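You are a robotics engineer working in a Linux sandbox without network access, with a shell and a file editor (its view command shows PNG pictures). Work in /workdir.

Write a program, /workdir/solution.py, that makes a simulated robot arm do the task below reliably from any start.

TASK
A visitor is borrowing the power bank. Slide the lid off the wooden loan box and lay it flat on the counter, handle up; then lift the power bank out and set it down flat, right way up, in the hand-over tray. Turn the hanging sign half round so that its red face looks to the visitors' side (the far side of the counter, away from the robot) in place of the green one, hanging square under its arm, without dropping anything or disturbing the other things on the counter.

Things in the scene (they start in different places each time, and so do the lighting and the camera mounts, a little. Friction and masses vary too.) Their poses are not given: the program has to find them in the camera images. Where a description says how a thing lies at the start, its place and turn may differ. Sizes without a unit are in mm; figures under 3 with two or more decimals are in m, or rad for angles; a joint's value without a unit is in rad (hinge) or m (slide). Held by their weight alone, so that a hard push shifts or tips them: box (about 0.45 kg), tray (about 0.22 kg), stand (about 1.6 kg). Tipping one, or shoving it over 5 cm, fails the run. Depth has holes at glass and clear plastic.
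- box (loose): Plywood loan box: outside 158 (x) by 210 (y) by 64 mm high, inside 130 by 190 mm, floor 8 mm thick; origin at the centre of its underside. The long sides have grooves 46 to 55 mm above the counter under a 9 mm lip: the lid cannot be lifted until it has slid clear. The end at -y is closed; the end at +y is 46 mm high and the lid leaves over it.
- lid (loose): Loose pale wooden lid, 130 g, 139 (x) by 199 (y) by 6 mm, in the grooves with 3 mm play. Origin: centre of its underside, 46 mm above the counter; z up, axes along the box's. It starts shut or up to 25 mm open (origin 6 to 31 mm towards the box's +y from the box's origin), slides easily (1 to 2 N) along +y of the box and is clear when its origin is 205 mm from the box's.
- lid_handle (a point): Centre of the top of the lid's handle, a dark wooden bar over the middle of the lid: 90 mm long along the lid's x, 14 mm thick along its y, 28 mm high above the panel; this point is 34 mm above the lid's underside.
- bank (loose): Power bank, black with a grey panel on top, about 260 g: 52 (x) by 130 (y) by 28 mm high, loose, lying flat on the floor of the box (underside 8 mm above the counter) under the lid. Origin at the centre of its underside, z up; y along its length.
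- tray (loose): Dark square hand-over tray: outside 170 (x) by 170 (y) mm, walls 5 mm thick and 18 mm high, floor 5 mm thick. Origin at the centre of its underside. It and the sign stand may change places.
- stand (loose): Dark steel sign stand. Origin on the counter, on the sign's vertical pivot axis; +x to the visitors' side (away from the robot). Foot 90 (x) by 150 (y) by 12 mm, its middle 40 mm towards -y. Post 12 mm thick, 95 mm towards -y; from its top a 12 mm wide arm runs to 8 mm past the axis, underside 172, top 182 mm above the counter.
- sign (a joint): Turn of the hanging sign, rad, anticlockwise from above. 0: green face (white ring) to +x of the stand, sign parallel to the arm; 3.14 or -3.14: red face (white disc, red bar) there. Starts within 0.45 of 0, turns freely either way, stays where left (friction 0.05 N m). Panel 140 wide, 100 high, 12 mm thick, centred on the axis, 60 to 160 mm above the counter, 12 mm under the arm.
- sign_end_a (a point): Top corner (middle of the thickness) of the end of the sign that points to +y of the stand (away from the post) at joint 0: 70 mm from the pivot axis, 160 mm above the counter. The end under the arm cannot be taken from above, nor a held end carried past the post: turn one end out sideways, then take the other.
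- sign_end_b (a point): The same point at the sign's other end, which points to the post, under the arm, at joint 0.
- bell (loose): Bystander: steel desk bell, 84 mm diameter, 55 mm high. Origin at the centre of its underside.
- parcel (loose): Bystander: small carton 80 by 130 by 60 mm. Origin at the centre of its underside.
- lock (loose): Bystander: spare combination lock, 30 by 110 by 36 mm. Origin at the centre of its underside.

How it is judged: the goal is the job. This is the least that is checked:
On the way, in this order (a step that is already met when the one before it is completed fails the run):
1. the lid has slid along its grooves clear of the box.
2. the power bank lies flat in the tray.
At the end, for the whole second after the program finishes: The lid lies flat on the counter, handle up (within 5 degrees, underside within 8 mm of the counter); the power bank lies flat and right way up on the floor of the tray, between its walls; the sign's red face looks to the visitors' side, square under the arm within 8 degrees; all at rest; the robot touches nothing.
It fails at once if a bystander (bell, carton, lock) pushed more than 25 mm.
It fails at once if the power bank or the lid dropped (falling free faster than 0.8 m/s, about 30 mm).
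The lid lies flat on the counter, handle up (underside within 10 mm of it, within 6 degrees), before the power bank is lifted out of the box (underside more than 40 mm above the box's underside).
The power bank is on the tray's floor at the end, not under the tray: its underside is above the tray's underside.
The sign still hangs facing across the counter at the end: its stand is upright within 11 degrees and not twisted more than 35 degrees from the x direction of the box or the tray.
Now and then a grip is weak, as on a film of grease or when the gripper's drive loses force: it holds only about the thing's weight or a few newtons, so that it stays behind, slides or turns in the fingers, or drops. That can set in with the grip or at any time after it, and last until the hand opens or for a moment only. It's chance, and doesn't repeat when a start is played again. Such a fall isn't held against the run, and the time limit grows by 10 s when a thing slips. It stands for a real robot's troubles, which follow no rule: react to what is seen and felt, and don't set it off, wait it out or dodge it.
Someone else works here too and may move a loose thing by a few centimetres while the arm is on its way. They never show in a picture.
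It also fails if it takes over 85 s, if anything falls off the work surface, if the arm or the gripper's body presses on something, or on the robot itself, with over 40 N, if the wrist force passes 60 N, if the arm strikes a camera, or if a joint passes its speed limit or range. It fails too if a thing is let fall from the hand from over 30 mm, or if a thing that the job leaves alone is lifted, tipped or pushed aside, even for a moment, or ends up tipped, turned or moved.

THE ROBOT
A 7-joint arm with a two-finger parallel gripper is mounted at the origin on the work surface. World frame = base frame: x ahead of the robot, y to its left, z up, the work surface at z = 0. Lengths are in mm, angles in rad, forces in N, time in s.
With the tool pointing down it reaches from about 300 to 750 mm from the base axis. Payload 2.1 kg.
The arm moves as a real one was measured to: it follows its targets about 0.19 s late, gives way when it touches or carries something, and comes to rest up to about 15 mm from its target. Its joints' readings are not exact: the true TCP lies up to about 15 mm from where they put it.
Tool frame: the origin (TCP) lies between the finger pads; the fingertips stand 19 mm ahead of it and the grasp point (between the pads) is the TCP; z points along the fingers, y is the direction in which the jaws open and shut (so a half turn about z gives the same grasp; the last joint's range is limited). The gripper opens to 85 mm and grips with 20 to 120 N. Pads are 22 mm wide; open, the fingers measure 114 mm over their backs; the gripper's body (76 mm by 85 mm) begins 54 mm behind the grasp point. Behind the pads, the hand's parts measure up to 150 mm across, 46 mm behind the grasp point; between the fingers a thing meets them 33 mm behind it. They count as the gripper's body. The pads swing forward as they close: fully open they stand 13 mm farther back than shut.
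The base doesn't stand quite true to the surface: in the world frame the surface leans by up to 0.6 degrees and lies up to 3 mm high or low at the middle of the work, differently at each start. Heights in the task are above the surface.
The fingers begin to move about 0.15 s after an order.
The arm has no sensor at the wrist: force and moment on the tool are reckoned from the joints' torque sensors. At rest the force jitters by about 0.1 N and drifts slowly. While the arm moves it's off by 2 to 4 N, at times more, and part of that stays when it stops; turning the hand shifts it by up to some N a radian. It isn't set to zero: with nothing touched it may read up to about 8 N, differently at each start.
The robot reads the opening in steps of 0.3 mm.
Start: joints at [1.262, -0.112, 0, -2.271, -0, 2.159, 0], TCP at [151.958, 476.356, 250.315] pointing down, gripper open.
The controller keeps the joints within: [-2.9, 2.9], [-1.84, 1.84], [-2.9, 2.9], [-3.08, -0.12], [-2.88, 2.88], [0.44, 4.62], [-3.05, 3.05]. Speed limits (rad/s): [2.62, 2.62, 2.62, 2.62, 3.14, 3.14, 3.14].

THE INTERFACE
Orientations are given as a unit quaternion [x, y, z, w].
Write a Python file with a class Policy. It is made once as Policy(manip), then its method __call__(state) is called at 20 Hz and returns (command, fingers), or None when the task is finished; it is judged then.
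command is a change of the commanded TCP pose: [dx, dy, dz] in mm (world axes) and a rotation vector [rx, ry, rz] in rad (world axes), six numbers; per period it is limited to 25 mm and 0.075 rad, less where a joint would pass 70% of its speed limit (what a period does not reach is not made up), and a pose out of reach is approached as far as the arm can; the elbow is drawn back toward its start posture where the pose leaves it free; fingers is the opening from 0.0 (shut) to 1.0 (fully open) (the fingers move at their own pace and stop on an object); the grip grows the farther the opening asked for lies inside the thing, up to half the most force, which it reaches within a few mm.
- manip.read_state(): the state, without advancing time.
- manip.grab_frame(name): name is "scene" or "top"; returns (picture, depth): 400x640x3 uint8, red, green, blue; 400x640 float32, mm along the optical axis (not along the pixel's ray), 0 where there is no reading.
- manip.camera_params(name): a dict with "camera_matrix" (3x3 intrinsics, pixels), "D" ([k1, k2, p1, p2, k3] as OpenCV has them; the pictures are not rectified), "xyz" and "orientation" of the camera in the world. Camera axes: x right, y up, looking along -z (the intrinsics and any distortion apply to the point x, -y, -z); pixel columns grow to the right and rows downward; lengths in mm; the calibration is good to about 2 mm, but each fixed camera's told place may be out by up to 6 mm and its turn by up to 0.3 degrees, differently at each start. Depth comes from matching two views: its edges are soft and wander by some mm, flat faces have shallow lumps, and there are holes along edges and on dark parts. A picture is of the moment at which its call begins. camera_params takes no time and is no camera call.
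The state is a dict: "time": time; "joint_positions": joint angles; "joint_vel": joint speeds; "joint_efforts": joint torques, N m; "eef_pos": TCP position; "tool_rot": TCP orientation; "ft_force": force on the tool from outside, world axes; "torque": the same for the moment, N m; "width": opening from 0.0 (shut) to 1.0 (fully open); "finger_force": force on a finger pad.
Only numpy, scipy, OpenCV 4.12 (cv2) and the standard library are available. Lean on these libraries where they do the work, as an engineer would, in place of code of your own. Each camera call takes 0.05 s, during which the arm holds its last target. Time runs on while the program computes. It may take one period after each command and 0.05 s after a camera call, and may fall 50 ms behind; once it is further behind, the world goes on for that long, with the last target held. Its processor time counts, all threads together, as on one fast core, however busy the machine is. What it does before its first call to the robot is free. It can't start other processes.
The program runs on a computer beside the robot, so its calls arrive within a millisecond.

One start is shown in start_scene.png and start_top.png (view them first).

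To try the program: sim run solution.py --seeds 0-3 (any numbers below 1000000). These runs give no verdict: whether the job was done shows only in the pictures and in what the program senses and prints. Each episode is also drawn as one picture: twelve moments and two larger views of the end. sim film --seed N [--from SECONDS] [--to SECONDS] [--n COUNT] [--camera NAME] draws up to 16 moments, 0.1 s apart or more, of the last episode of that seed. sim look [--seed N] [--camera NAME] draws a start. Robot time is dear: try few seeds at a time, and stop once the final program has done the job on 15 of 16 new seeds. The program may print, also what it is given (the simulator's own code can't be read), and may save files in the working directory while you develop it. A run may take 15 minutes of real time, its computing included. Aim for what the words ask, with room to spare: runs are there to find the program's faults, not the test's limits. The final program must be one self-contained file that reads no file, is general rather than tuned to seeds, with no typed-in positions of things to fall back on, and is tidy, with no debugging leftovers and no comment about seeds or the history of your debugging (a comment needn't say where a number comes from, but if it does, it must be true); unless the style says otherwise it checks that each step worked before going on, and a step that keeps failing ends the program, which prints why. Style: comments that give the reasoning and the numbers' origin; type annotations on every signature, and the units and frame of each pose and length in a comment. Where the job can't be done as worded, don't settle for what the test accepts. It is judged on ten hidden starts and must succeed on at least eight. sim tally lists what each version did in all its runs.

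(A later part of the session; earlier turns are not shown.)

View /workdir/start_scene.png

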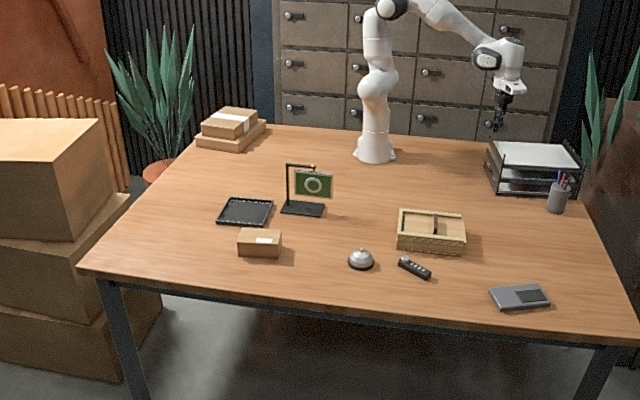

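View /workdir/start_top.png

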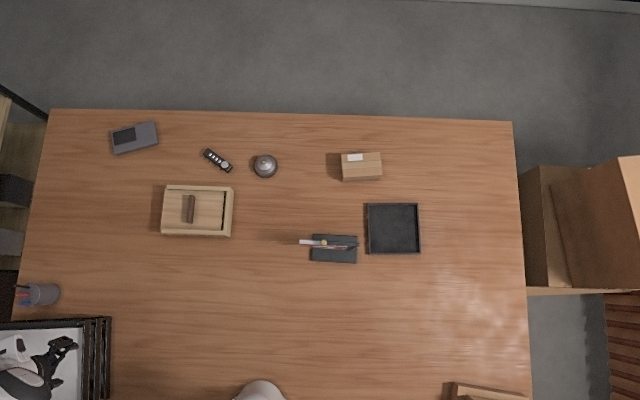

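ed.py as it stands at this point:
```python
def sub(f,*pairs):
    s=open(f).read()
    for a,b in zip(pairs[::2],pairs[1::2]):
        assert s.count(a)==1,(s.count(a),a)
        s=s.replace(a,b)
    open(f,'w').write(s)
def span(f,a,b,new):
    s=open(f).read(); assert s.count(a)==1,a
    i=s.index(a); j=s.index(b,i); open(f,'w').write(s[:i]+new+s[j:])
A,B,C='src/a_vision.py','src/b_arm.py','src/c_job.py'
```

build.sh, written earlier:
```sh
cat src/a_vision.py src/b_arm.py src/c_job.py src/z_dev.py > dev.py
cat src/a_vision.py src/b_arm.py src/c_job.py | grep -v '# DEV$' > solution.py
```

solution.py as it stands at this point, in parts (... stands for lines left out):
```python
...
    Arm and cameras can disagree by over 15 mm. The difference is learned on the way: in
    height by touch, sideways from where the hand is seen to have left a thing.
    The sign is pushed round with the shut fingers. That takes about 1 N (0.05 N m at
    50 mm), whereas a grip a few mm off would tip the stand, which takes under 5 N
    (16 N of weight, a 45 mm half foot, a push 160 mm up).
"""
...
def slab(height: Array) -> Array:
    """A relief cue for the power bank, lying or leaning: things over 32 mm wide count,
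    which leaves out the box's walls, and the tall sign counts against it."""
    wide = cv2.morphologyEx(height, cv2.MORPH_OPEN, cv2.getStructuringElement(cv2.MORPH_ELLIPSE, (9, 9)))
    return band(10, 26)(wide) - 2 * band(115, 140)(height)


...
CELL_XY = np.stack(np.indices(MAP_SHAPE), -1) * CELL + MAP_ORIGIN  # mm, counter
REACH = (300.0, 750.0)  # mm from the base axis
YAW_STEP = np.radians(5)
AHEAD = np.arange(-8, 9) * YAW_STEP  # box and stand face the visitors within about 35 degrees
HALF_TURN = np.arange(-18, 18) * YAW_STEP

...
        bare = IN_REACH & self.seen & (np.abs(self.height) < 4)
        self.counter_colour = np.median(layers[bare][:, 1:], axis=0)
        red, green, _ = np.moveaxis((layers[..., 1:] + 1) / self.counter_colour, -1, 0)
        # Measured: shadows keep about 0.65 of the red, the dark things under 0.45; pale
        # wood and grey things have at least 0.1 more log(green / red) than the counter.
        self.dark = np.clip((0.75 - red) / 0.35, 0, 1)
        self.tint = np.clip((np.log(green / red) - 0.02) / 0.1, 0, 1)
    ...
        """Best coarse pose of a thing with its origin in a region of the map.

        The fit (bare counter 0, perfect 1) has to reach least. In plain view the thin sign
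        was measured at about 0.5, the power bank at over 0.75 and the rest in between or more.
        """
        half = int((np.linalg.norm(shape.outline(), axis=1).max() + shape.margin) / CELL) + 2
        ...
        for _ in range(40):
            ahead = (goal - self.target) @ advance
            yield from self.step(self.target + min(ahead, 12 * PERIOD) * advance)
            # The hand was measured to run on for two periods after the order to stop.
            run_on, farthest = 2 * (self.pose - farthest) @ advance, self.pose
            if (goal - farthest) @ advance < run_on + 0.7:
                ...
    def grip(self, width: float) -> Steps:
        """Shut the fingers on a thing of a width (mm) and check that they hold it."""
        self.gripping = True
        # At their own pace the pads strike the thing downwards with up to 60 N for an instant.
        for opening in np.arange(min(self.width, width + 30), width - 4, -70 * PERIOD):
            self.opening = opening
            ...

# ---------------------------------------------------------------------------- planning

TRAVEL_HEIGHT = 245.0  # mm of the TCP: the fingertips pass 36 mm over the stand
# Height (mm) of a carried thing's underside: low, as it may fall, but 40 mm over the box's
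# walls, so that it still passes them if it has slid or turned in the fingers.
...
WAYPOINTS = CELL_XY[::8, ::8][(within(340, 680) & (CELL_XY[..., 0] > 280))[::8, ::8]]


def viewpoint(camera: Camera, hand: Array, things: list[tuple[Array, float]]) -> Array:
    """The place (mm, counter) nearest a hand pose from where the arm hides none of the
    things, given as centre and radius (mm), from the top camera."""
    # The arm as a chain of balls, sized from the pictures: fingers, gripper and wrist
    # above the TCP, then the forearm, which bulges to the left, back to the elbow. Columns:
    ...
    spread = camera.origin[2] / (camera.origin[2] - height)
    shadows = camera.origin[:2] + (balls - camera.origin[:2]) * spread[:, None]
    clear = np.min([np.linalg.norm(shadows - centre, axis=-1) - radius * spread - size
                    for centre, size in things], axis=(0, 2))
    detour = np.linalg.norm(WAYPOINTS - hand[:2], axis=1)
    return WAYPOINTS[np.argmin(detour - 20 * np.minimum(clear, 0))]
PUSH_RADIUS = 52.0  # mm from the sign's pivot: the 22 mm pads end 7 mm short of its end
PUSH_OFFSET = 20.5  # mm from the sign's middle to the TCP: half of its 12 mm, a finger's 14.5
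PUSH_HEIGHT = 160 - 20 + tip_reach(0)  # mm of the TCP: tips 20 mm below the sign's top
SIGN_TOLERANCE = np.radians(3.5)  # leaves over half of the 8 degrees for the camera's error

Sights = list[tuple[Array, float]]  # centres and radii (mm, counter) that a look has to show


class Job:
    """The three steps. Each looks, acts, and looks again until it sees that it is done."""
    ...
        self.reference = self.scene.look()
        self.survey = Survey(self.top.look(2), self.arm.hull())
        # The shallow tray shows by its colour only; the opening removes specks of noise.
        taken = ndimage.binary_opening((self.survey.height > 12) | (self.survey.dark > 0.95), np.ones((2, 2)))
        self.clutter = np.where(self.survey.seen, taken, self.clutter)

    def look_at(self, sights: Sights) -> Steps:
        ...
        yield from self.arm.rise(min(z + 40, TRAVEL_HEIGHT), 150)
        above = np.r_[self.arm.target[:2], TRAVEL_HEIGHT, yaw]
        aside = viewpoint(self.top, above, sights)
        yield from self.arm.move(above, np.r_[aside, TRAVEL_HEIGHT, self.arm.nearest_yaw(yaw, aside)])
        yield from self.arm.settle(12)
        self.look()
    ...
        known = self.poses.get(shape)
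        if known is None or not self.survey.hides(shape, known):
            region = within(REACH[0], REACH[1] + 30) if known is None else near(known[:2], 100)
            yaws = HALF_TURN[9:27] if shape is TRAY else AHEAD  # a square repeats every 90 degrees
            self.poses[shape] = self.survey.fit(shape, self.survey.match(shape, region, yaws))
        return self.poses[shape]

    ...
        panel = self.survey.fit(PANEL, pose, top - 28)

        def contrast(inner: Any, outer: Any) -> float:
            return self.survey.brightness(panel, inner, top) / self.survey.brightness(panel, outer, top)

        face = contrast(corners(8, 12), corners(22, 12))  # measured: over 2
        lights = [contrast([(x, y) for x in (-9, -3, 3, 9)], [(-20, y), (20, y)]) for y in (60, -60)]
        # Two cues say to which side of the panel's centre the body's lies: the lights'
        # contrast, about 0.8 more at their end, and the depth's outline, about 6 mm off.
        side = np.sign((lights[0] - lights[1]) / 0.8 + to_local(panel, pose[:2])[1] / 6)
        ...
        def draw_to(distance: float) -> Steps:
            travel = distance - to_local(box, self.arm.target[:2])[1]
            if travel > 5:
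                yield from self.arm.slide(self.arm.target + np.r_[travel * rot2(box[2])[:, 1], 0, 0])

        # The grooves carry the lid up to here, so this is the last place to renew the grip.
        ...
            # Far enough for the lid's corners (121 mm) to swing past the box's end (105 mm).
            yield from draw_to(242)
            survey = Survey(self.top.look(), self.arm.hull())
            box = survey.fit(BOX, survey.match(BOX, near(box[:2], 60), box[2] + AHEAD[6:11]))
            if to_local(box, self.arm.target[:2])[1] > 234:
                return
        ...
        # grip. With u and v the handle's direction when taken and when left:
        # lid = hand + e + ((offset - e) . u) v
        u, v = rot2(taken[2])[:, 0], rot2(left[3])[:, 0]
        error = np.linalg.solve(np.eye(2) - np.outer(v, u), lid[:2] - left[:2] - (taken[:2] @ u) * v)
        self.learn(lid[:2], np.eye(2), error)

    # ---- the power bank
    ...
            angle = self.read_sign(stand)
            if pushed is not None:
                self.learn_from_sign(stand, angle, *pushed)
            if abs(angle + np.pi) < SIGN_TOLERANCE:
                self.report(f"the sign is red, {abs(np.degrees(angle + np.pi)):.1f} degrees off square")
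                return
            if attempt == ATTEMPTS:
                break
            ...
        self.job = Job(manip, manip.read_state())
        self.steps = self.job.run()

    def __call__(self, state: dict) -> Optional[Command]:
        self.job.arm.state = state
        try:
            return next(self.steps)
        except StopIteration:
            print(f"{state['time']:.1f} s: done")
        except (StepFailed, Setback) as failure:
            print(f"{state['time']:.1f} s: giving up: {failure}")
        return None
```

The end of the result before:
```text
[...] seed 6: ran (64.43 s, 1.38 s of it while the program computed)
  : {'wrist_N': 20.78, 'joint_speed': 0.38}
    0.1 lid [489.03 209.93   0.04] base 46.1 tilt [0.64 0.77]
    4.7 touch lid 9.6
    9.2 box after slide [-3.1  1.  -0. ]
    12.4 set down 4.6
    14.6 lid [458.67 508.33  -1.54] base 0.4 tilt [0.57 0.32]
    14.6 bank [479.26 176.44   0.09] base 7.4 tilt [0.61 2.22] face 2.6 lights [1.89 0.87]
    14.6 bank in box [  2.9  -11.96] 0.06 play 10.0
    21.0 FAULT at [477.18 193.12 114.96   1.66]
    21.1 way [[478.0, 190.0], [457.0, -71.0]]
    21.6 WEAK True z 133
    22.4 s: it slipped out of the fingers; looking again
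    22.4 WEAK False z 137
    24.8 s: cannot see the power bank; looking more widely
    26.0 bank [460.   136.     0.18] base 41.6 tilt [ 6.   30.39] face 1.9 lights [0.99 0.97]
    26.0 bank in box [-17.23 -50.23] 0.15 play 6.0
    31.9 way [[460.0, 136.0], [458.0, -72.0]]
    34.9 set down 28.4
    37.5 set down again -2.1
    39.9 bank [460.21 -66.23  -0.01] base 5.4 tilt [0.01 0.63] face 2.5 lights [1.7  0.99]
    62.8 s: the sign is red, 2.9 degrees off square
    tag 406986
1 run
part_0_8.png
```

```bash
cd /workdir; python3 - <<'E'
from ed import *
sub(A,"whereas a grip a few mm off would tip","whereas a grip a few mm off could tip",
'''        # Measured: shadows keep about 0.65 of the red, the dark things under 0.45; pale
        # wood and grey things have at least 0.1 more log(green / red) than the counter.''','''        # In the pictures, shadows keep about 0.7 of the red and the tray about 0.3; pale
        # wood and grey things have 0.1 or more of log(green / red) over the counter's.''',
"AHEAD = np.arange(-8, 9) * YAW_STEP  # box and stand face the visitors within about 35 degrees","AHEAD = np.arange(-9, 10) * YAW_STEP  # box and stand are taken to lie within 45 degrees of +x",
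"was measured at about 0.5, the power bank at over 0.75 and the rest in between or more.","was measured at 0.5 to 0.7, the power bank at over 0.75, the rest at over 0.55.",
"    wide = cv2.morphologyEx(height, cv2.MORPH_OPEN, cv2.getStructuringElement(cv2.MORPH_ELLIPSE, (9, 9)))\n","    disc = cv2.getStructuringElement(cv2.MORPH_ELLIPSE, (9, 9))\n    wide = cv2.morphologyEx(height, cv2.MORPH_OPEN, disc)\n")
sub(B,"the pads strike the thing downwards with up to 60 N for an instant.","the pads strike the thing downwards, read as nearly 60 N.","run on for two periods","run on for about two periods")
sub(C,"box[2] + AHEAD[6:11]","box[2] + AHEAD[np.abs(AHEAD) < 0.2]","yaws = HALF_TURN[9:27] if shape is TRAY else AHEAD  # a square repeats every 90 degrees\n            self.poses[shape] = self.survey.fit(shape, self.survey.match(shape, region, yaws))","self.poses[shape] = self.survey.fit(shape, self.survey.match(shape, region, AHEAD))",
'''            if abs(angle + np.pi) < SIGN_TOLERANCE:
                self.report(f"the sign is red, {abs(np.degrees(angle + np.pi)):.1f} degrees off square")
''','''            # The task allows 8 degrees. Aim well inside that, unless another push (about
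            # 7 s) would run past the 85 s.
            off_square = abs(np.degrees(angle + np.pi))
            if off_square < (3.5 if self.arm.state["time"] < 76 else 6.0):
                self.report(f"the sign is red, {off_square:.1f} degrees off square")
''',"SIGN_TOLERANCE = np.radians(3.5)  # leaves over half of the 8 degrees for the camera's error\n","",
'''        yield from self.arm.move(above, np.r_[aside, TRAVEL_HEIGHT, self.arm.nearest_yaw(yaw, aside)])''','''        yaw = self.arm.nearest_yaw(yaw, aside)
        yield from self.arm.move(above, np.r_[aside, TRAVEL_HEIGHT, yaw])''',
'''        taken = ndimage.binary_opening((self.survey.height > 12) | (self.survey.dark > 0.95), np.ones((2, 2)))
''','''        taken = (self.survey.height > 12) | (self.survey.dark > 0.95)
        taken = ndimage.binary_opening(taken, np.ones((2, 2)))
''','''            return self.survey.brightness(panel, inner, top) / self.survey.brightness(panel, outer, top)''','''            return (self.survey.brightness(panel, inner, top)
                    / self.survey.brightness(panel, outer, top))''',
'''        lights = [contrast([(x, y) for x in (-9, -3, 3, 9)], [(-20, y), (20, y)]) for y in (60, -60)]''','''        lights = [contrast([(x, y) for x in (-9, -3, 3, 9)], [(-20, y), (20, y)])
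                  for y in (60, -60)]''',"# measured: over 2","# measured: over 2 when level",
'''                yield from self.arm.slide(self.arm.target + np.r_[travel * rot2(box[2])[:, 1], 0, 0])''','''                along = np.r_[rot2(box[2])[:, 1], 0, 0]
                yield from self.arm.slide(self.arm.target + travel * along)''',
'''        error = np.linalg.solve(np.eye(2) - np.outer(v, u), lid[:2] - left[:2] - (taken[:2] @ u) * v)
        self.learn(lid[:2], np.eye(2), error)''','''        seen = lid[:2] - left[:2] - (taken[:2] @ u) * v
        self.learn(lid[:2], np.eye(2), np.linalg.solve(np.eye(2) - np.outer(v, u), seen))''',
"def viewpoint(camera: Camera, hand: Array, things: list[tuple[Array, float]]) -> Array:\n    \"\"\"The place (mm, counter) nearest a hand pose from where the arm hides none of the\n    things, given as centre and radius (mm), from the top camera.\"\"\"","def viewpoint(camera: Camera, hand: Array, sights: Sights) -> Array:\n    \"\"\"The place (mm, counter) nearest a hand pose where the arm hides none of the sights\n    from the top camera, or else as little of them as it can.\"\"\"",
"for centre, size in things]","for centre, size in sights]",
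"\nSights = list[tuple[Array, float]]  # centres and radii (mm, counter) that a look has to show\n","",
"TRAVEL_HEIGHT = 245.0","Sights = list[tuple[Array, float]]  # centres and radii (mm, counter) that a look has to show\n\nTRAVEL_HEIGHT = 245.0",
'''    def __call__(self, state: dict) -> Optional[Command]:
''','''    def __call__(self, state: dict) -> Optional[Command]:
        """The next command (mm and rad, world axes; opening 0 to 1), or None at the end."""
''','''print(f"{state['time']:.1f} s: done")''','self.job.report("done")','''print(f"{state['time']:.1f} s: giving up: {failure}")''','self.job.report(f"giving up: {failure}")')
E
sh build.sh; awk 'length>100{print FILENAME": "FNR}' solution.py; wc -l solution.py; sed -n '/^def unmoved/,$p' solution.py | head -420
```

```bash
cd /workdir; sed -n '/^# -* the job/,$p' solution.py
```

```text
solution.py: 1113
1308 solution.py
def unmoved(before: View, now: View, solid: Array, hand: Array) -> bool:
    """Whether a thing's edges are where they were; solid, hand: corners (mm, counter)."""
    mask = now.camera.cover(solid) & ~now.camera.cover(hand)
    if mask.sum() < 100:
        return True
    # Gradients of the logarithm hardly change when the arm's shadow falls on a thing.
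    old, new = (cv2.GaussianBlur(np.log(view.picture + 25), (0, 0), 0.8) for view in (before, now))
    likeness = []
    # A shift along an edge leaves that edge in place, so each direction is judged alone.
    for order in ((1, 0), (0, 1)):
        a, b = (cv2.Sobel(picture, -1, *order)[mask].ravel() for picture in (old, new))
        likeness.append(a @ b / np.sqrt((a @ a) * (b @ b)))
    return min(likeness) > 0.6  # measured: over 0.75 when unmoved, under 0.35 when moved


def shows_red(view: View, sign: Array) -> bool:
    """Whether the face of the sign (pose, counter frame) seen in a view is the red one."""
    face = view.camera.cover(prism(to_counter(sign, corners(6, 62)), 68, 152))
    red, green, _ = view.picture[face].T
    # The counter behind it has about 1.4 times as much red as green.
    return np.count_nonzero(red > 1.7 * green) > np.count_nonzero(green > 1.15 * red)


# ---------------------------------------------------------------------------- the arm

PERIOD = 0.05  # s
FULL_OPENING = 85.0  # mm
TURN_SPEED = 1.25  # rad/s, leaving room under the 1.5 rad/s that a command allows
TRAVEL_SPEED = 380.0  # mm/s
SINK_SPEED = 230.0  # mm/s; a descent at full speed was measured to overshoot by 12 mm
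TOUCH_SPEED = 20.0  # mm/s; meeting the counter at this speed was measured to peak near 20 N
POINTING_DOWN = Rotation.from_rotvec([np.pi, 0, 0])
# How much each of the last targets (oldest first) shows in the arm's pose; smoothed from a
# fit to logged moves.
RESPONSE = np.array([0.03, 0.08, 0.14, 0.19, 0.21, 0.18, 0.12, 0.05, 0.0])
MAX_TRIM = np.repeat([25.0, 0.08], 3)  # mm and rad; the arm rests up to 15 mm off


def tip_reach(opening: float) -> float:
    """How far (mm) the fingertips stand ahead of the TCP at an opening (mm).

    The pads swing on an arc, from 19 mm when shut to 6 mm when fully open.
    """
    return 19 - 13 * (opening / FULL_OPENING) ** 2.5


class Arm:
    """Moves the hand along paths in the counter frame, fingers down.

    Joint friction was measured to leave the hand about 6 mm and 1 degree off its target,
    so the targets are trimmed by the shortfall that the joints' readings show.
    """

    def __init__(self, state: dict, slope: Array) -> None:
        self.state = state
        self.level = levelling(slope)  # world -> counter
        self.error = np.zeros(3)  # mm: where the TCP is, less where the readings put it
        self.opening = FULL_OPENING  # mm, as ordered
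        self.gripping = False  # from the order to grip until the release
        self.held_width = 0.0  # mm of the thing in the hand; 0 when there is none
        self.forces: deque[Array] = deque([state["ft_force"]] * 8, maxlen=8)
        self._sent = self._reading()
        self._trims = deque(np.zeros((len(RESPONSE), 6)), len(RESPONSE))  # mm and rad
        self._targets: deque[Array] = deque(maxlen=len(RESPONSE))  # hand poses as read
        self._yaw = 0.0
        self.halt()

    def _reading(self) -> tuple[Array, Rotation]:
        """The TCP's position (mm) and rotation in the counter frame, by the readings."""
        return (self.level.apply(self.state["eef_pos"] - WORK_CENTRE) + WORK_CENTRE,
                self.level * Rotation.from_quat(self.state["tool_rot"]))

    @property
    def pose(self) -> Array:
        """Where the hand is; its yaw runs on past a half turn, as the wrist does."""
        position, rotation = self._reading()
        axis = rotation.apply([1, 0, 0])
        yaw = self._yaw + wrap(np.arctan2(axis[1], axis[0]) - self._yaw)
        return np.r_[position + self.error, yaw]

    @property
    def target(self) -> Array:
        """The hand's pose at the end of the path sent so far."""
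        return self._targets[-1] + np.r_[self.error, 0]

    @property
    def width(self) -> float:
        """The opening (mm) as read."""
        return self.state["width"] * FULL_OPENING

    @property
    def jolt(self) -> float:
        """How far (N) the force has jumped within 0.4 s. Only a jump tells of a contact,
        because the reckoned force drifts by several N in motion."""
        return float(np.linalg.norm(self.forces[-1] - np.median(list(self.forces)[:3], axis=0)))

    @property
    def grip_is_weak(self) -> bool:
        """Whether a pad presses with far less than the 60 N of a sound grip."""
        return self.state["finger_force"] < 15

    def hull(self) -> Array:
        """Corners (mm, counter frame) of a solid round the fingers and the gripper."""
        x, y, z, yaw = self.pose
        pose = np.array([x, y, yaw])
        tips = corners(70 if self.held_width else 20, self.width / 2 + 24)
        return np.vstack([prism(to_counter(pose, tips), z - 35, z),
                          prism(to_counter(pose, corners(48, 85)), z + 40, z + 200)])

    def nearest_yaw(self, yaw: float, xy: Array, sweep: float = 0.0) -> float:
        """The equivalent grasp yaw nearest the present one that the wrist can reach at xy
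        (mm, counter frame), with room to turn on by sweep (rad)."""
        options = yaw + np.pi * np.arange(-3, 4)
        # Pointing down, the last joint (range 3.05) is the hand's bearing less its yaw.
        last_joint = np.arctan2(xy[1], xy[0]) - options
        excess = np.maximum(np.abs([last_joint, last_joint - sweep]).max(0) - 2.7, 0)
        return float(options[np.argmin(np.abs(options - self.target[3]) + 100 * excess)])

    def halt(self) -> None:
        """Make the present pose the target, dropping what the arm has yet to follow."""
        self._targets.extend([self.pose - np.r_[self.error, 0]] * self._targets.maxlen)

    def step(self, target: Array) -> Steps:
        """One period towards a hand pose."""
        self._targets.append(target - np.r_[self.error, 0])
        self._yaw = target[3]
        due = RESPONSE @ self._targets  # where an arm without friction would be by now
        position, rotation = self._reading()
        due_rotation = Rotation.from_rotvec([0, 0, due[3]]) * POINTING_DOWN
        miss = np.r_[due[:3] - position, (due_rotation * rotation.inv()).as_rotvec()]
        # The part of the trim that has not shown yet is not asked for a second time. At
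        # speed the miss is mostly the lag model's error, so the trim is then held back.
        shortfall = miss + RESPONSE @ self._trims
        speed = np.linalg.norm(self._targets[-1][:3] - due[:3]) / 0.24
        trim = self._trims[-1] + 0.45 / (1 + (speed / 110) ** 2) * (shortfall - self._trims[-1])
        trim = np.clip(trim, -MAX_TRIM, MAX_TRIM)
        self._trims.append(trim)
        wanted = (Rotation.from_rotvec(trim[3:]) * Rotation.from_rotvec([0, 0, target[3]])
                  * POINTING_DOWN)
        shift = self._targets[-1][:3] + trim[:3] - self._sent[0]
        turn = (wanted * self._sent[1].inv()).as_rotvec()
        shift *= 24.5 / max(np.linalg.norm(shift), 24.5)
        turn *= 0.074 / max(np.linalg.norm(turn), 0.074)
        self._sent = self._sent[0] + shift, Rotation.from_rotvec(turn) * self._sent[1]
        yield self.level.inv().apply([shift, turn]).ravel(), self.opening / FULL_OPENING
        self.forces.append(self.state["ft_force"])
        if self.held_width and self.width < self.held_width - 6:
            self.held_width = 0.0
            self.halt()
            raise Setback("it slipped out of the fingers")

    def wait(self, seconds: float) -> Steps:
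        """Hold the target."""
        for _ in range(round(seconds / PERIOD)):
            yield from self.step(self.target)

    def settle(self, tolerance: float = 1.5) -> Steps:
        """Hold the target until the hand is within a tolerance (mm) of it, or for 1 s."""
        for _ in range(20):
            miss = self.pose - self.target
            if np.linalg.norm(miss[:3]) < tolerance and abs(miss[3]) < tolerance / 120:
                return
            yield from self.step(self.target)

    def path(self, poses: Iterable[Array], speed: float) -> Array:
        """One hand pose per period through the given ones, at a speed (mm/s)."""
        knots = np.vstack([self.target, *poses])
        legs = np.diff(knots, axis=0)
        spans = np.max([np.linalg.norm(legs[:, :3], axis=1) / speed, -legs[:, 2] / SINK_SPEED,
                        np.abs(legs[:, 3]) / TURN_SPEED], axis=0)
        times = np.r_[0, np.cumsum(spans + 1e-6)]
        # A running mean ramps the speed up and down and rounds the corners.
        window = 9 if speed > 150 else 5
        ticks = np.arange(1 - window // 2, times[-1] / PERIOD + window // 2 + 1) * PERIOD
        track = np.stack([np.interp(ticks, times, column) for column in knots.T], 1)
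        return ndimage.uniform_filter1d(track, window, axis=0, mode="nearest")

    def move(self, *poses: Array, speed: float = TRAVEL_SPEED, bump: float = 15.0) -> Steps:
        """Move through hand poses; stop at a jolt of more than bump (N)."""
        for pose in self.path(poses, speed):
            yield from self.step(pose)
            if self.jolt > bump:
                self.halt()
                raise Setback("the hand bumped into something")

    def rise(self, height: float, speed: float = TRAVEL_SPEED) -> Steps:
        """Move straight up to a height (mm) of the TCP, if the hand is lower."""
        x, y, z, yaw = self.target
        if z < height:
            for pose in self.path([np.array([x, y, height, yaw])], speed):
                yield from self.step(pose)

    def touch_down(self, expected: float, doubt: float, force: float = 5.0) -> Steps:
        """Lower until something bears the hand with a force (N); return the TCP's height.

        Contact is expected at a TCP height (mm), give or take a doubt (mm).
        """
        x, y, z, yaw = self.target
        free = np.median(self.forces, axis=0)[2]  # it wanders by under 3 N in a descent
        approach = self.path([np.array([x, y, min(z, expected + doubt), yaw])], 70)
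        creep = np.arange(approach[-1, 2], expected - doubt - 15, -TOUCH_SPEED * PERIOD)
        for height in np.r_[approach[:-2, 2], creep[1:]]:
            yield from self.step(np.array([x, y, height, yaw]))
            if self.forces[-1][2] - free > force:
                self.halt()
                return self.pose[2]
        raise Setback("nothing was felt under the hand")

    def set_down(self, expected: float) -> Steps:
        """Lay the held thing down and let go; return the hand's pose there.

        expected is the TCP's height (mm) when the thing lies flat.
        """
        touched = yield from self.touch_down(expected, 12)
        if touched > expected + 10:
            # It has slid or turned in the fingers. Eased to about 15 N (the grip was
            # measured to grow by 25 N per mm), they let the surface right it.
            self.opening = self.held_width - 0.6
            yield from self.wait(0.3)
            touched = yield from self.touch_down(expected, touched - expected, 12)
        yield from self.wait(0.1)
        pose = self.pose
        yield from self.release()
        return pose

    def slide(self, end: Array) -> Steps:
        """Draw a thing along its guides to a hand pose, giving way up and down to them."""
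        free = np.median(self.forces, axis=0)[2]
        give = 0.0  # mm
        for pose in self.path([end], 85):
            yield from self.step(pose + [0, 0, give, 0])
            # The force's noise in motion is about 2 N; lifting an end of the box takes 3.5 N.
            push = self.forces[-1][2] - free
            give += 0.1 * (push - np.clip(push, -2, 3))
            if self.jolt > 20:
                self.halt()
                raise Setback("the lid jammed")

    def creep(self, goal: Array, direction: Array) -> Steps:
        """Advance along a level unit direction until the hand is read at a hand pose, then
        back off; return the farthest pose. Slowly, because a push cannot be taken back."""
        advance = np.r_[direction, 0, 0]
        farthest = self.pose
        for _ in range(40):
            ahead = (goal - self.target) @ advance
            yield from self.step(self.target + min(ahead, 12 * PERIOD) * advance)
            # The hand was measured to run on for about two periods after the order to stop.
            run_on, farthest = 2 * (self.pose - farthest) @ advance, self.pose
            if (goal - farthest) @ advance < run_on + 0.7:
                break
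        for _ in range(5):
            yield from self.step(goal - 10 * advance)
            farthest = max(farthest, self.pose, key=advance.dot)
        return farthest

    def grip(self, width: float) -> Steps:
        """Shut the fingers on a thing of a width (mm) and check that they hold it."""
        self.gripping = True
        # At their own pace the pads strike the thing downwards, read as nearly 60 N.
        for opening in np.arange(min(self.width, width + 30), width - 4, -70 * PERIOD):
            self.opening = opening
            yield from self.step(self.target)
        self.opening = 0.0
        yield from self.wait(0.15)  # the fingers' delay
        for _ in range(30):
            before = self.width
            yield from self.wait(0.1)
            if abs(before - self.width) < 0.5:
                break
        yield from self.wait(0.1)
        if abs(self.width - width) > 6:
            raise Setback(f"the fingers closed to {self.width:.0f} mm, not {width:.0f} mm")
        self.held_width = width

    def release(self) -> Steps:
        """Open the fingers 8 mm each way."""
        self.gripping, self.held_width = False, 0.0
        self.opening = min(self.width + 16, FULL_OPENING)
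        yield from self.wait(0.4)


# ---------------------------------------------------------------------------- planning

Sights = list[tuple[Array, float]]  # centres and radii (mm, counter) that a look has to show

TRAVEL_HEIGHT = 245.0  # mm of the TCP: the fingertips pass 36 mm over the stand
# Height (mm) of a carried thing's underside: low, as it may fall, but 40 mm over the box's
# walls, so that it still passes them if it has slid or turned in the fingers.
CARRY_HEIGHT = 104.0
# Places (mm, counter) where the hand may wait: well within reach, and ahead of the robot.
WAYPOINTS = CELL_XY[::8, ::8][(within(340, 680) & (CELL_XY[..., 0] > 280))[::8, ::8]]


def viewpoint(camera: Camera, hand: Array, sights: Sights) -> Array:
    """The place (mm, counter) nearest a hand pose where the arm hides none of the sights
    from the top camera, or else as little of them as it can."""
    # The arm as a chain of balls, sized from the pictures: fingers, gripper and wrist
    # above the TCP, then the forearm, which bulges to the left, back to the elbow. Columns:
    # share of the TCP's distance from the base; leftward offset, height and radius (mm).
    z = hand[2]
    share, left, height, radius = np.array([
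        (1, 0, z, 50), (1, 0, z + 70, 70), (1, 0, z + 180, 85), (1, 0, z + 340, 60),
        (0.82, 0, z + 270, 65), (0.82, 85, z + 270, 65), (0.6, 75, 0.7 * z + 385, 70),
        (0.4, 20, 0.35 * z + 515, 80), (0.15, 0, 650, 85)]).T
    leftward = WAYPOINTS @ rot2(np.pi / 2).T / np.linalg.norm(WAYPOINTS, axis=1, keepdims=True)
    balls = WAYPOINTS[:, None] * share[:, None] + leftward[:, None] * left[:, None]
    spread = camera.origin[2] / (camera.origin[2] - height)
    shadows = camera.origin[:2] + (balls - camera.origin[:2]) * spread[:, None]
    clear = np.min([np.linalg.norm(shadows - centre, axis=-1) - radius * spread - size
                    for centre, size in sights], axis=(0, 2))
    detour = np.linalg.norm(WAYPOINTS - hand[:2], axis=1)
    return WAYPOINTS[np.argmin(detour - 20 * np.minimum(clear, 0))]


def stand_points(stand: Array, angle: float) -> Array:
    """Points (mm, counter) along the stand's arm and along its sign, turned by angle (rad)."""
    along = np.c_[np.zeros(9), np.linspace(-1, 1, 9)]
    return np.vstack([to_counter(stand, along * 54 - [0, 47]),
                      to_counter(stand + [0, 0, angle], along * 70)])


def way_round(start: Array, end: Array, obstacle: Array) -> Optional[Array]:
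    """Points of a low way from start to end past an obstacle's points (all mm, counter),
    or None if there is none within reach."""
    # Hand and power bank sweep 70 mm about the TCP, and the stand may be moved a few cm.
    berth = 125.0
    ring = np.array([rot2(bearing)[:, 0] for bearing in np.arange(16) * np.pi / 8])
    zone = cv2.convexHull((obstacle[:, None] + berth * ring).reshape(-1, 2).astype(np.float32))

    def depth(point: Array) -> float:
        return cv2.pointPolygonTest(zone, tuple(point), True)

    def gate(point: Array) -> Array:
        """The point, or where to leave the zone if it lies inside."""
        exits = point + (depth(point) + 5) * ring
        return min(exits, key=depth) if depth(point) > -1 else point

    if max(map(depth, np.linspace(start, end, 40))) < max(depth(start), depth(end), 0) + 3:
        return np.array([start, end])
    # A string drawn tight round the zone and both ends gives the way on either side.
    points = np.vstack([gate(start), gate(end), zone[:, 0]])
    loop = list(ConvexHull(points).vertices)
    if 0 not in loop or 1 not in loop:
        return None
    loop = loop[loop.index(0):] + loop[:loop.index(0)] + [0]
    sides = points[loop[:loop.index(1) + 1]], points[loop[loop.index(1):]][::-1]
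    ways = [np.vstack([start, side, end]) for side in sides if IN_REACH[cell_of(side[1:-1])].all()]

    def cost(way: Array) -> float:
        """Length (mm), plus a toll for the visitors' side, where other things lie."""
        return np.linalg.norm(np.diff(way, axis=0), axis=1).sum() + way[1:-1, 0].mean()

    return min(ways, key=cost, default=None)


def lid_place(clutter: Array, lid: Array, start: Array) -> Array:
    """Centre (mm, counter) of a bare patch near start with room to turn the lid round.

    clutter maps what is in the way; it includes the lid itself, at the pose it had.
    """
    own = (np.abs(to_local(lid, CELL_XY)) < [62, 108]).all(-1)  # short of the box's walls
    room = ndimage.distance_transform_edt(~clutter | own) * CELL
    # The lid's corners are 121 mm from its centre; up to 40 mm more is worth a detour.
    cost = np.linalg.norm(CELL_XY - start, axis=-1) - 4 * np.minimum(room, 161)
    on_the_way = room[cell_of((CELL_XY + start) / 2)]
    usable = within(360, 700) & (room > 131) & (on_the_way > min(room[cell_of(start)], 131) - 8)
    if not usable.any():
        raise StepFailed("there is no room on the counter for the lid")
    return CELL_XY[usable][np.argmin(cost[usable])]


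def hand_room(bank: Array, obstacle: Array) -> float:
    """Gap (mm) to an obstacle's points from the power bank at a pose and the hand on it."""
    local = np.abs(to_local(bank, obstacle))
    return min(np.linalg.norm(np.maximum(local - half_size, 0), axis=1).min()
               for half_size in ((26, 65), (70, 40)))  # power bank, opened gripper


def bank_place(tray: Array, yaw: float, obstacle: Array) -> Array:
    """Pose for the power bank in the tray: central and turned little from the hand's yaw,
    unless the stand (points in mm, counter) is too near for the hand."""
    def merit(pose: Array) -> float:
        return (min(hand_room(pose, obstacle), 35) - 0.2 * np.linalg.norm(pose[:2] - tray[:2])
                - 5 * abs(wrap(pose[2] + np.pi / 2 - yaw, np.pi)))

    # Opened, the fingers reach 49 mm from the middle; the walls are at 80 mm.
    return max((np.r_[tray[:2] + shift * rot2(tray[2] + turn)[:, 0], tray[2] + turn]
                for turn in (0, np.pi / 2) for shift in (0, -20, 20)), key=merit)


# ----------------------------------------------------------------------------- the job

ATTEMPTS = 6  # per step; the sign needs two when all goes well
HANDLE_WIDTH = 14.0  # mm
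BANK_WIDTH = 52.0  # mm
LID_CLEAR = 205.0  # mm from the box's origin to the lid's
LID_GRIP = 6 + 4 + tip_reach(0)  # mm from the underside up to the TCP: tips 4 mm off the panel
BANK_GRIP = 10 + tip_reach(BANK_WIDTH)  # the same for the power bank: tips 10 mm off the floor
PUSH_RADIUS = 52.0  # mm from the sign's pivot: the 22 mm pads end 7 mm short of its end
PUSH_OFFSET = 20.5  # mm from the sign's middle to the TCP: half of its 12 mm, a finger's 14.5
PUSH_HEIGHT = 160 - 20 + tip_reach(0)  # mm of the TCP: tips 20 mm below the sign's top


class Job:
    """The three steps. Each looks, acts, and looks again until it sees that it is done."""

    survey: Survey  # the latest look of the top camera
    reference: View  # the scene camera's view at the same time
    obstacle: Array  # points (mm, counter) along the stand's arm and its sign, as last seen

    def __init__(self, manip: Any, state: dict) -> None:
        self.top, self.scene = Camera(manip, "top"), Camera(manip, "scene")
        self.arm = Arm(state, (self.top.slope + self.scene.slope) / 2)
        self.poses: dict[Shape, Array] = {}  # where box, tray and stand were last seen
        self.clutter = np.ones(MAP_SHAPE, bool)  # cells not known to be bare counter
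        self.doubt = 10.0 ** 2 * np.eye(2)  # mm^2: covariance of the hand's sideways error
        self.learned_at = WORK_CENTRE[:2]  # mm, counter: where that error was last seen
        self.side_step = 0.0  # mm across the power bank by which the next grasp is offset

    def run(self) -> Steps:
```

```text
# ----------------------------------------------------------------------------- the job

ATTEMPTS = 6  # per step; the sign needs two when all goes well
HANDLE_WIDTH = 14.0  # mm
BANK_WIDTH = 52.0  # mm
LID_CLEAR = 205.0  # mm from the box's origin to the lid's
LID_GRIP = 6 + 4 + tip_reach(0)  # mm from the underside up to the TCP: tips 4 mm off the panel
BANK_GRIP = 10 + tip_reach(BANK_WIDTH)  # the same for the power bank: tips 10 mm off the floor
PUSH_RADIUS = 52.0  # mm from the sign's pivot: the 22 mm pads end 7 mm short of its end
PUSH_OFFSET = 20.5  # mm from the sign's middle to the TCP: half of its 12 mm, a finger's 14.5
PUSH_HEIGHT = 160 - 20 + tip_reach(0)  # mm of the TCP: tips 20 mm below the sign's top


class Job:
    """The three steps. Each looks, acts, and looks again until it sees that it is done."""

    survey: Survey  # the latest look of the top camera
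    reference: View  # the scene camera's view at the same time
    obstacle: Array  # points (mm, counter) along the stand's arm and its sign, as last seen

    def __init__(self, manip: Any, state: dict) -> None:
        self.top, self.scene = Camera(manip, "top"), Camera(manip, "scene")
        self.arm = Arm(state, (self.top.slope + self.scene.slope) / 2)
        self.poses: dict[Shape, Array] = {}  # where box, tray and stand were last seen
        self.clutter = np.ones(MAP_SHAPE, bool)  # cells not known to be bare counter
        self.doubt = 10.0 ** 2 * np.eye(2)  # mm^2: covariance of the hand's sideways error
        self.learned_at = WORK_CENTRE[:2]  # mm, counter: where that error was last seen
        self.side_step = 0.0  # mm across the power bank by which the next grasp is offset

    def run(self) -> Steps:
        """Do the whole job; raises StepFailed if a step cannot be done."""
        self.look()
        self.locate(TRAY)
        self.map_stand()
        yield from self.remove_lid()
        yield from self.hand_over_bank()
        yield from self.turn_sign()

    def report(self, message: Any) -> None:
        """Print a message with the time."""
        print(f"{self.arm.state['time']:.1f} s: {message}")

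    # ---- looking

    def look(self) -> None:
        """Take both cameras' views."""
        self.reference = self.scene.look()
        self.survey = Survey(self.top.look(2), self.arm.hull())
        # The shallow tray shows by its colour only; the opening removes specks of noise.
        taken = (self.survey.height > 12) | (self.survey.dark > 0.95)
        taken = ndimage.binary_opening(taken, np.ones((2, 2)))
        self.clutter = np.where(self.survey.seen, taken, self.clutter)

    def look_at(self, sights: Sights) -> Steps:
        """Take the empty hand up and out of the top camera's way, and look."""
        _, _, z, yaw = self.arm.target
        yield from self.arm.rise(min(z + 40, TRAVEL_HEIGHT), 150)
        above = np.r_[self.arm.target[:2], TRAVEL_HEIGHT, yaw]
        aside = viewpoint(self.top, above, sights)
        yaw = self.arm.nearest_yaw(yaw, aside)
        yield from self.arm.move(above, np.r_[aside, TRAVEL_HEIGHT, yaw])
        yield from self.arm.settle(12)
        self.look()

    def make_out(self, shape: Shape, around: Array, radius: float, *visited: Shape) -> Steps:
        """Pose, underside's height (mm) and tilts (rad) of the lid or the power bank.

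        It is expected within a radius of a point (mm, counter). Failing that it is sought
        everywhere, with the arm well away from there and from the things it has visited.
        """
        locate = self.locate_lid if shape is LID else self.locate_bank
        try:
            return locate(near(around, radius))
        except NotSeen as reason:
            self.report(f"{reason}; looking more widely")
        yield from self.look_at([(around, 200)] + [(self.poses[s][:2], 200) for s in visited])
        return locate(IN_REACH)

    def locate(self, shape: Shape) -> Array:
        """Pose of the box, tray or stand. Once seen, it is sought within 10 cm of there,
        and taken to be still there while the arm hides it."""
        known = self.poses.get(shape)
        if known is None or not self.survey.hides(shape, known):
            region = within(REACH[0], REACH[1] + 30) if known is None else near(known[:2], 100)
            self.poses[shape] = self.survey.fit(shape, self.survey.match(shape, region, AHEAD))
        return self.poses[shape]

    def map_stand(self) -> None:
        """Renew the points to keep away from, if the stand is in sight."""
        stand = self.locate(STAND)
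        if not self.survey.hides(STAND, stand):
            self.obstacle = stand_points(stand, self.survey.sign_angle(stand))

    def locate_lid(self, region: Array) -> tuple[Array, float, Array]:
        """Pose, underside's height (mm) and tilts (rad) of the lid."""
        pose = self.survey.match(LID, region, HALF_TURN)
        top, tilt = self.survey.top_face(pose, (55, 85))
        pose = self.survey.fit(LID, pose, top - 6)
        return pose, top - 6, tilt

    def locate_bank(self, region: Array) -> tuple[Array, float, Array]:
        """Pose, underside's height (mm) and tilts (rad) of the power bank."""
        pose = self.survey.match(BANK, region, HALF_TURN, 0.5)
        top, tilt = self.survey.top_face(pose, (18, 55))
        panel = self.survey.fit(PANEL, pose, top - 28)

        def contrast(inner: Any, outer: Any) -> float:
            return (self.survey.brightness(panel, inner, top)
                    / self.survey.brightness(panel, outer, top))

        face = contrast(corners(8, 12), corners(22, 12))  # measured: over 2 when level
        lights = [contrast([(x, y) for x in (-9, -3, 3, 9)], [(-20, y), (20, y)])
                  for y in (60, -60)]
        # Two cues say to which side of the panel's centre the body's lies: the lights'
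        # contrast, about 0.8 more at their end, and the depth's outline, about 6 mm off.
        side = np.sign((lights[0] - lights[1]) / 0.8 + to_local(panel, pose[:2])[1] / 6)
        if tilt[1] < 0.2:  # the panel is fitted as level; if steep, the depth's outline is better
            pose[:2] = to_counter(panel, [0, 6 * side])
        pose[2] = panel[2]
        if face < 1.4:
            raise NotSeen("cannot see the power bank lying right way up")
        return pose, top - 28, tilt

    def check_unmoved(self, shape: Shape, pose: Array, base: float = 0.0) -> None:
        """Raise a Setback if a thing, its underside at base (mm), has left its pose."""
        outline = shape.outline()
        outline = outline + 12 * np.sign(outline - outline.mean(0))  # the cameras may disagree
        solid = prism(to_counter(pose, outline), base - 5, base + shape.blocks[-1].z[1] + 5)
        if not unmoved(self.reference, self.scene.look(), solid, self.arm.hull()):
            raise Setback(f"the {shape.name} has been moved")

    def learn(self, place: Array, directions: Array, surprise: Array) -> None:
        """Correct the hand's error, as a Kalman filter does, by how far a thing that it left
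        at a place (mm, counter) lay from it: surprise (mm) along each row of directions."""
        # Arm (15 mm) and camera (6 mm, 0.3 degrees) together are not out by more than this.
        if np.linalg.norm(directions @ self.arm.error[:2] + surprise) > 28:
            return
        # The error was measured to change by about 0.6 % of the way between two places;
        # 1.5 mm is for the changed posture at the same place, and 1 mm for the camera's fit.
        drift = np.hypot(1.5, 0.006 * np.linalg.norm(place - self.learned_at))
        doubt = self.doubt + drift ** 2 * np.eye(2)
        gain = doubt @ directions.T @ np.linalg.inv(directions @ doubt @ directions.T
                                                    + np.eye(len(directions)))
        self.arm.error[:2] += gain @ surprise
        self.doubt, self.learned_at = doubt - gain @ directions @ doubt, place

    # ---- moving

    def hover(self, xy: Array, z: float, yaw: float, opening: float) -> Steps:
        """Take the empty hand over everything to a pose, with an opening (mm)."""
        self.arm.opening = opening
        yield from self.arm.rise(TRAVEL_HEIGHT)
        yield from self.arm.move(np.r_[xy, TRAVEL_HEIGHT, yaw], np.r_[xy, z, yaw])
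        yield from self.arm.settle(3)

    def carry(self, xy: Array, yaw: float) -> Steps:
        """Carry the power bank round the stand, staying low in case it should slip."""
        start = self.arm.target
        end = np.r_[xy, start[2], yaw]
        way = way_round(start[:2], xy, self.obstacle)
        if way is None:
            lift = np.array([0, 0, STAND_TOP + 30 - CARRY_HEIGHT, 0])
            yield from self.arm.move(start + lift, end + lift, end, speed=200)
        else:
            run = np.cumsum(np.linalg.norm(np.diff(way, axis=0), axis=1) + 1e-6)
            yaws = start[3] + (yaw - start[3]) * run / run[-1]
            yield from self.arm.move(*np.c_[way[1:], np.full(len(run), start[2]), yaws], speed=280)
        yield from self.arm.settle(3)

    def recover(self, setback: Setback) -> Steps:
        """Leave the hand empty and free to rise, lowering what it still holds."""
        self.report(f"{setback}; looking again")
        self.arm.held_width = 0.0
        if self.arm.gripping:
            self.arm.opening = 0.0
            yield from self.arm.wait(0.5)  # empty fingers shut in this time
            if self.arm.width > 4:
                yield from self.arm.touch_down(LID_GRIP, 15)
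            yield from self.arm.release()

    # ---- the lid

    def remove_lid(self) -> Steps:
        """Get the lid out of its grooves and flat on the counter."""
        around, radius = self.locate(BOX)[:2], 60.0
        taken = left = None
        for attempt in range(ATTEMPTS + 1):
            lid, base, tilt = yield from self.make_out(LID, around, radius, BOX)
            box = self.locate(BOX)
            if base < 5 and np.hypot(*tilt) < np.radians(3.5):
                # The fingers fit beside the power bank only once the hand's error is known,
                # so a lid that fell here by itself is laid once more, if time allows.
                placed = left is not None and abs(wrap(lid[2] - left[3], np.pi)) < 0.05
                if placed:
                    self.learn_from_lid(taken, left, lid)
                if placed or attempt == ATTEMPTS or self.arm.state["time"] > 32:
                    self.report("the lid lies on the counter")
                    return
            if attempt == ATTEMPTS:
                break
            along = to_local(box, lid[:2])
            in_grooves = (abs(along[0]) < 25 and along[1] < LID_CLEAR and base > 36
                          and abs(wrap(lid[2] - box[2], np.pi)) < 0.2)
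            if in_grooves:  # they hide the lid's sides, but also say where it is
                lid, base = np.r_[to_counter(box, [0, along[1]]), box[2]], GROOVE_HEIGHT
            left = None
            try:
                taken = yield from self.take_lid(box, lid, base, in_grooves)
                if in_grooves:
                    yield from self.slide_lid(box)
                else:
                    yield from self.arm.rise(CARRY_HEIGHT + LID_GRIP, 100)
                left = yield from self.lay_lid(lid)
            except Setback as setback:
                yield from self.recover(setback)
            around, radius = self.arm.pose[:2], 130.0
            yield from self.look_at([(box[:2], 130), (around, 100)])
        raise StepFailed("the lid does not get flat on the counter")

    def take_lid(self, box: Array, lid: Array, base: float, in_grooves: bool) -> Steps:
        """Grip the handle of the lid, whose underside is at base (mm).

        Returns the lid's offset (mm, counter) from the hand, and the hand's yaw.
        """
        opening = 70.0  # mm: 28 mm each side of the handle, as the hand's error is unknown yet
        aim = lid[:2]
        if in_grooves:  # closing fingers draw the lid to them; they must not ram it shut
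            aim = to_counter(box, [0, max(to_local(box, aim)[1], 18)])
        yaw = self.arm.nearest_yaw(lid[2], aim)
        on_panel = base + 6 + tip_reach(opening)
        yield from self.hover(aim, on_panel + 55, yaw, opening)
        self.check_unmoved(LID, lid, base)
        touched = yield from self.arm.touch_down(on_panel, 18)
        if touched > on_panel + 21:
            raise Setback("a finger landed on the handle")
        if in_grooves:
            self.arm.error[2] += on_panel - touched
        yield from self.arm.rise(self.arm.target[2] + base + LID_GRIP - on_panel, 60)
        yield from self.arm.grip(HANDLE_WIDTH)
        return np.r_[lid[:2] - self.arm.pose[:2], self.arm.pose[3]]

    def slide_lid(self, box: Array) -> Steps:
        """Draw the held lid out of its grooves."""
        def draw_to(distance: float) -> Steps:
            travel = distance - to_local(box, self.arm.target[:2])[1]
            if travel > 5:
                along = np.r_[rot2(box[2])[:, 1], 0, 0]
                yield from self.arm.slide(self.arm.target + travel * along)

        # The grooves carry the lid up to here, so this is the last place to renew the grip.
        yield from draw_to(150)
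        if self.arm.grip_is_weak:
            self.report("the grip on the lid is weak; gripping again")
            yield from self.arm.wait(0.3)  # for the lagging hand to stop
            yield from self.arm.release()
            yield from self.arm.grip(HANDLE_WIDTH)
        for _ in range(2):
            # Far enough for the lid's corners (121 mm) to swing past the box's end (105 mm).
            yield from draw_to(242)
            survey = Survey(self.top.look(), self.arm.hull())
            box = survey.fit(BOX, survey.match(BOX, near(box[:2], 60), box[2] + AHEAD[np.abs(AHEAD) < 0.2]))
            if to_local(box, self.arm.target[:2])[1] > 234:
                return
        raise Setback("the box follows the lid")

    def lay_lid(self, lid: Array) -> Steps:
        """Lay the held lid, last seen at a pose, on the counter; return the hand's pose there."""
        x, y, z, yaw = self.arm.target
        place = lid_place(self.clutter, lid, np.array([x, y]))
        # A quarter turn sets the jaws as the power bank needs them, and lets the lid's
        # place show the hand's error in both directions.
        turn = np.pi / 2 if yaw < 1 else -np.pi / 2
        yield from self.arm.move(np.r_[place, z, yaw + turn], speed=200)
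        yield from self.arm.settle(3)
        return (yield from self.arm.set_down(LID_GRIP))

    def learn_from_lid(self, taken: Array, left: Array, lid: Array) -> None:
        """Learn the hand's error from what take_lid and lay_lid returned and the lid's pose."""
        # The jaws centred the lid across the handle, but along it the error e stayed in the
        # grip. With u and v the handle's direction when taken and when left:
        # lid = hand + e + ((offset - e) . u) v
        u, v = rot2(taken[2])[:, 0], rot2(left[3])[:, 0]
        seen = lid[:2] - left[:2] - (taken[:2] @ u) * v
        self.learn(lid[:2], np.eye(2), np.linalg.solve(np.eye(2) - np.outer(v, u), seen))

    # ---- the power bank

    def hand_over_bank(self) -> Steps:
        """Get the power bank flat on the floor of the tray."""
        around, radius = self.poses[BOX][:2], 90.0
        left = None
        for attempt in range(ATTEMPTS + 1):
            bank, base, tilt = yield from self.make_out(BANK, around, radius, BOX, TRAY)
            tray = self.locate(TRAY)
            self.map_stand()
            # The rim would lift its middle by 6 mm, and tilt it by 14 degrees across or by
            # 5.7 degrees along. Lumps in the depth alone were seen to give 5 degrees across.
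            inside = np.abs(to_local(tray, to_counter(bank, BANK.outline()))).max() < 83
            if inside and base < TRAY_FLOOR + 4 and (tilt < np.radians([9, 4])).all():
                if left is not None:  # the jaws centred it, so it shows the error across it
                    across = rot2(bank[2]).T[:1]
                    self.learn(bank[:2], across, across @ (bank[:2] - left[:2]))
                self.report("the power bank lies in the tray")
                return
            if attempt == ATTEMPTS:
                break
            left = None
            try:
                yield from self.take_bank(bank, base, tilt[1])
                left = yield from self.lay_bank(tray)
            except Setback as setback:
                yield from self.recover(setback)
            around, radius = self.arm.pose[:2], 180.0
            yield from self.look_at([(around, 110), (self.poses[TRAY][:2], 110),
                                     (self.poses[STAND][:2], 110)])
        raise StepFailed("the power bank does not get flat in the tray")

    def take_bank(self, bank: Array, base: float, pitch: float) -> Steps:
        """Grip and lift the power bank, its underside at base (mm) and sloping by pitch (rad)."""
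        if hand_room(bank, self.obstacle) < 12:
            raise StepFailed("the power bank lies too near the sign stand to be taken")
        in_box = to_local(self.locate(BOX), bank[:2])
        play = 12.0  # mm between each finger and the power bank
        if (np.abs(in_box) < [65, 95]).all():
            if base < BOX_FLOOR + 6:
                base = BOX_FLOOR
            # Share the narrower gap to a wall; a finger is 14.5 mm thick, more higher up.
            play = np.clip((65 - abs(in_box[0]) - BANK_WIDTH / 2 - 16) / 2, 6, play)
        aim = to_counter(bank, [self.side_step, 0])
        yaw = self.arm.nearest_yaw(bank[2] + np.pi / 2, aim)
        yield from self.hover(aim, base + BANK_GRIP + 75, yaw, BANK_WIDTH + 2 * play)
        self.check_unmoved(BANK, bank, base)
        try:
            yield from self.arm.move(np.r_[aim, base + BANK_GRIP, yaw], speed=50, bump=9)
        except Setback:
            # The force does not tell which finger landed, so try either side in turn.
            self.side_step = -self.side_step if self.side_step > 0 else 4 - self.side_step
            raise
        yield from self.arm.settle(2)
        yield from self.arm.grip(BANK_WIDTH)
        yield from self.arm.rise(CARRY_HEIGHT + BANK_GRIP + 65 * np.sin(pitch), 100)
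        yield from self.arm.settle(8)
        if self.arm.grip_is_weak:  # better put back here than dropped on the way
            raise Setback("the grip on the power bank is weak")

    def lay_bank(self, tray: Array) -> Steps:
        """Carry the held power bank to the tray and set it down; return the hand's pose there."""
        for _ in range(3):
            place = bank_place(tray, self.arm.target[3], self.obstacle)
            yield from self.carry(place[:2], self.arm.nearest_yaw(place[2] + np.pi / 2, place[:2]))
            try:
                self.check_unmoved(TRAY, tray)
                break
            except Setback as setback:
                self.report(f"{setback}; looking again")
            aside = viewpoint(self.top, self.arm.target, [(tray[:2], 130)])
            yield from self.carry(aside, self.arm.target[3])
            self.look()
            tray = self.locate(TRAY)
        else:
            raise Setback("the tray does not stay put")
        on_floor = TRAY_FLOOR + BANK_GRIP
        left = yield from self.arm.set_down(on_floor)
        if abs(left[2] - on_floor) < 7:  # more than that is a slip, not the arm's error
            self.arm.error[2] += on_floor - left[2]
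        return left

    # ---- the sign

    def turn_sign(self) -> Steps:
        """Push the sign round clockwise, one end and then the other, until it hangs square."""
        pushed = None
        for attempt in range(ATTEMPTS + 1):
            stand = self.locate(STAND)
            angle = self.read_sign(stand)
            if pushed is not None:
                self.learn_from_sign(stand, angle, *pushed)
            # The task allows 8 degrees. Aim well inside that, unless another push (about
            # 7 s) would run past the 85 s.
            off_square = abs(np.degrees(angle + np.pi))
            if off_square < (3.5 if self.arm.state["time"] < 76 else 6.0):
                self.report(f"the sign is red, {off_square:.1f} degrees off square")
                return
            if attempt == ATTEMPTS:
                break
            # End a is pushed until end b is well out from the post; b does the rest.
            end, goal = (np.pi / 2, -2.1) if angle > -1.5 else (-np.pi / 2, -np.pi)
            pushed = None
            try:
                pushed = yield from self.push_sign(stand, end + angle, end + goal)
            except Setback as setback:
                yield from self.recover(setback)
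            yield from self.look_at([(stand[:2], 125)])
        raise StepFailed("the sign does not come square with its red face out")

    def read_sign(self, stand: Array) -> float:
        """The sign's turn (rad): 0 with the green face out, -pi with the red one."""
        angle = self.survey.sign_angle(stand)
        # The face turned to the visitors tells the two ends apart; a sign that stands
        # more across than that is taken to be on its way round.
        if abs(angle) < 0.8:
            angle -= np.pi * shows_red(self.reference, stand + [0, 0, angle])
        elif angle > 0:
            angle -= np.pi
        return angle

    def push_sign(self, stand: Array, start: float, goal: float) -> Steps:
        """Push an end of the sign from one bearing to another (rad, stand's frame).

        Returns the hand's farthest pose and the direction (counter) of the push there.
        """
        sense = np.sign(goal - start)
        # The jaws' axis follows the arc, so the hand's narrow side faces the pivot's knob.
        yaw = self.arm.nearest_yaw(stand[2] + start, stand[:2], goal - start)

        def behind(bearing: float, gap: float) -> Array:
            local = rot2(bearing) @ [PUSH_RADIUS, -sense * (PUSH_OFFSET + gap)]
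            return np.r_[to_counter(stand, local), PUSH_HEIGHT, yaw + bearing - start]

        entry = behind(start, 14)
        yield from self.hover(entry[:2], STAND_TOP + 30, yaw, 0.0)
        self.check_unmoved(STAND, stand)
        yield from self.arm.move(entry, speed=70, bump=7)
        # The arc stops 7 mm short, which is as far as the arm was seen to overshoot.
        bearings = np.arange(start, goal - sense * 7 / PUSH_RADIUS, sense * 0.05)
        yield from self.arm.move(*(behind(bearing, 0) for bearing in bearings), behind(goal, 7),
                                 speed=55, bump=9)
        direction = sense * rot2(stand[2] + goal)[:, 1]
        hand = yield from self.arm.creep(behind(goal, 0), direction)
        return hand, direction

    def learn_from_sign(self, stand: Array, angle: float, hand: Array, direction: Array) -> None:
        """Learn the hand's error along a push from the turn (rad) that the sign was left at."""
        normal = rot2(stand[2] + angle)[:, 0]
        normal *= np.sign(normal @ direction)
        if normal @ direction > np.cos(0.3):  # otherwise the finger was not touching it
            self.learn(stand[:2], normal[None], normal[None] @ (stand[:2] - hand[:2]) - PUSH_OFFSET)


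class Policy:
    """Runs the job, one command per call."""

    def __init__(self, manip: Any) -> None:
        self.job = Job(manip, manip.read_state())
        self.steps = self.job.run()

    def __call__(self, state: dict) -> Optional[Command]:
        """The next command (mm and rad, world axes; opening 0 to 1), or None at the end."""
        self.job.arm.state = state
        try:
            return next(self.steps)
        except StopIteration:
            self.job.report("done")
        except (StepFailed, Setback) as failure:
            self.job.report(f"giving up: {failure}")
        return None
```

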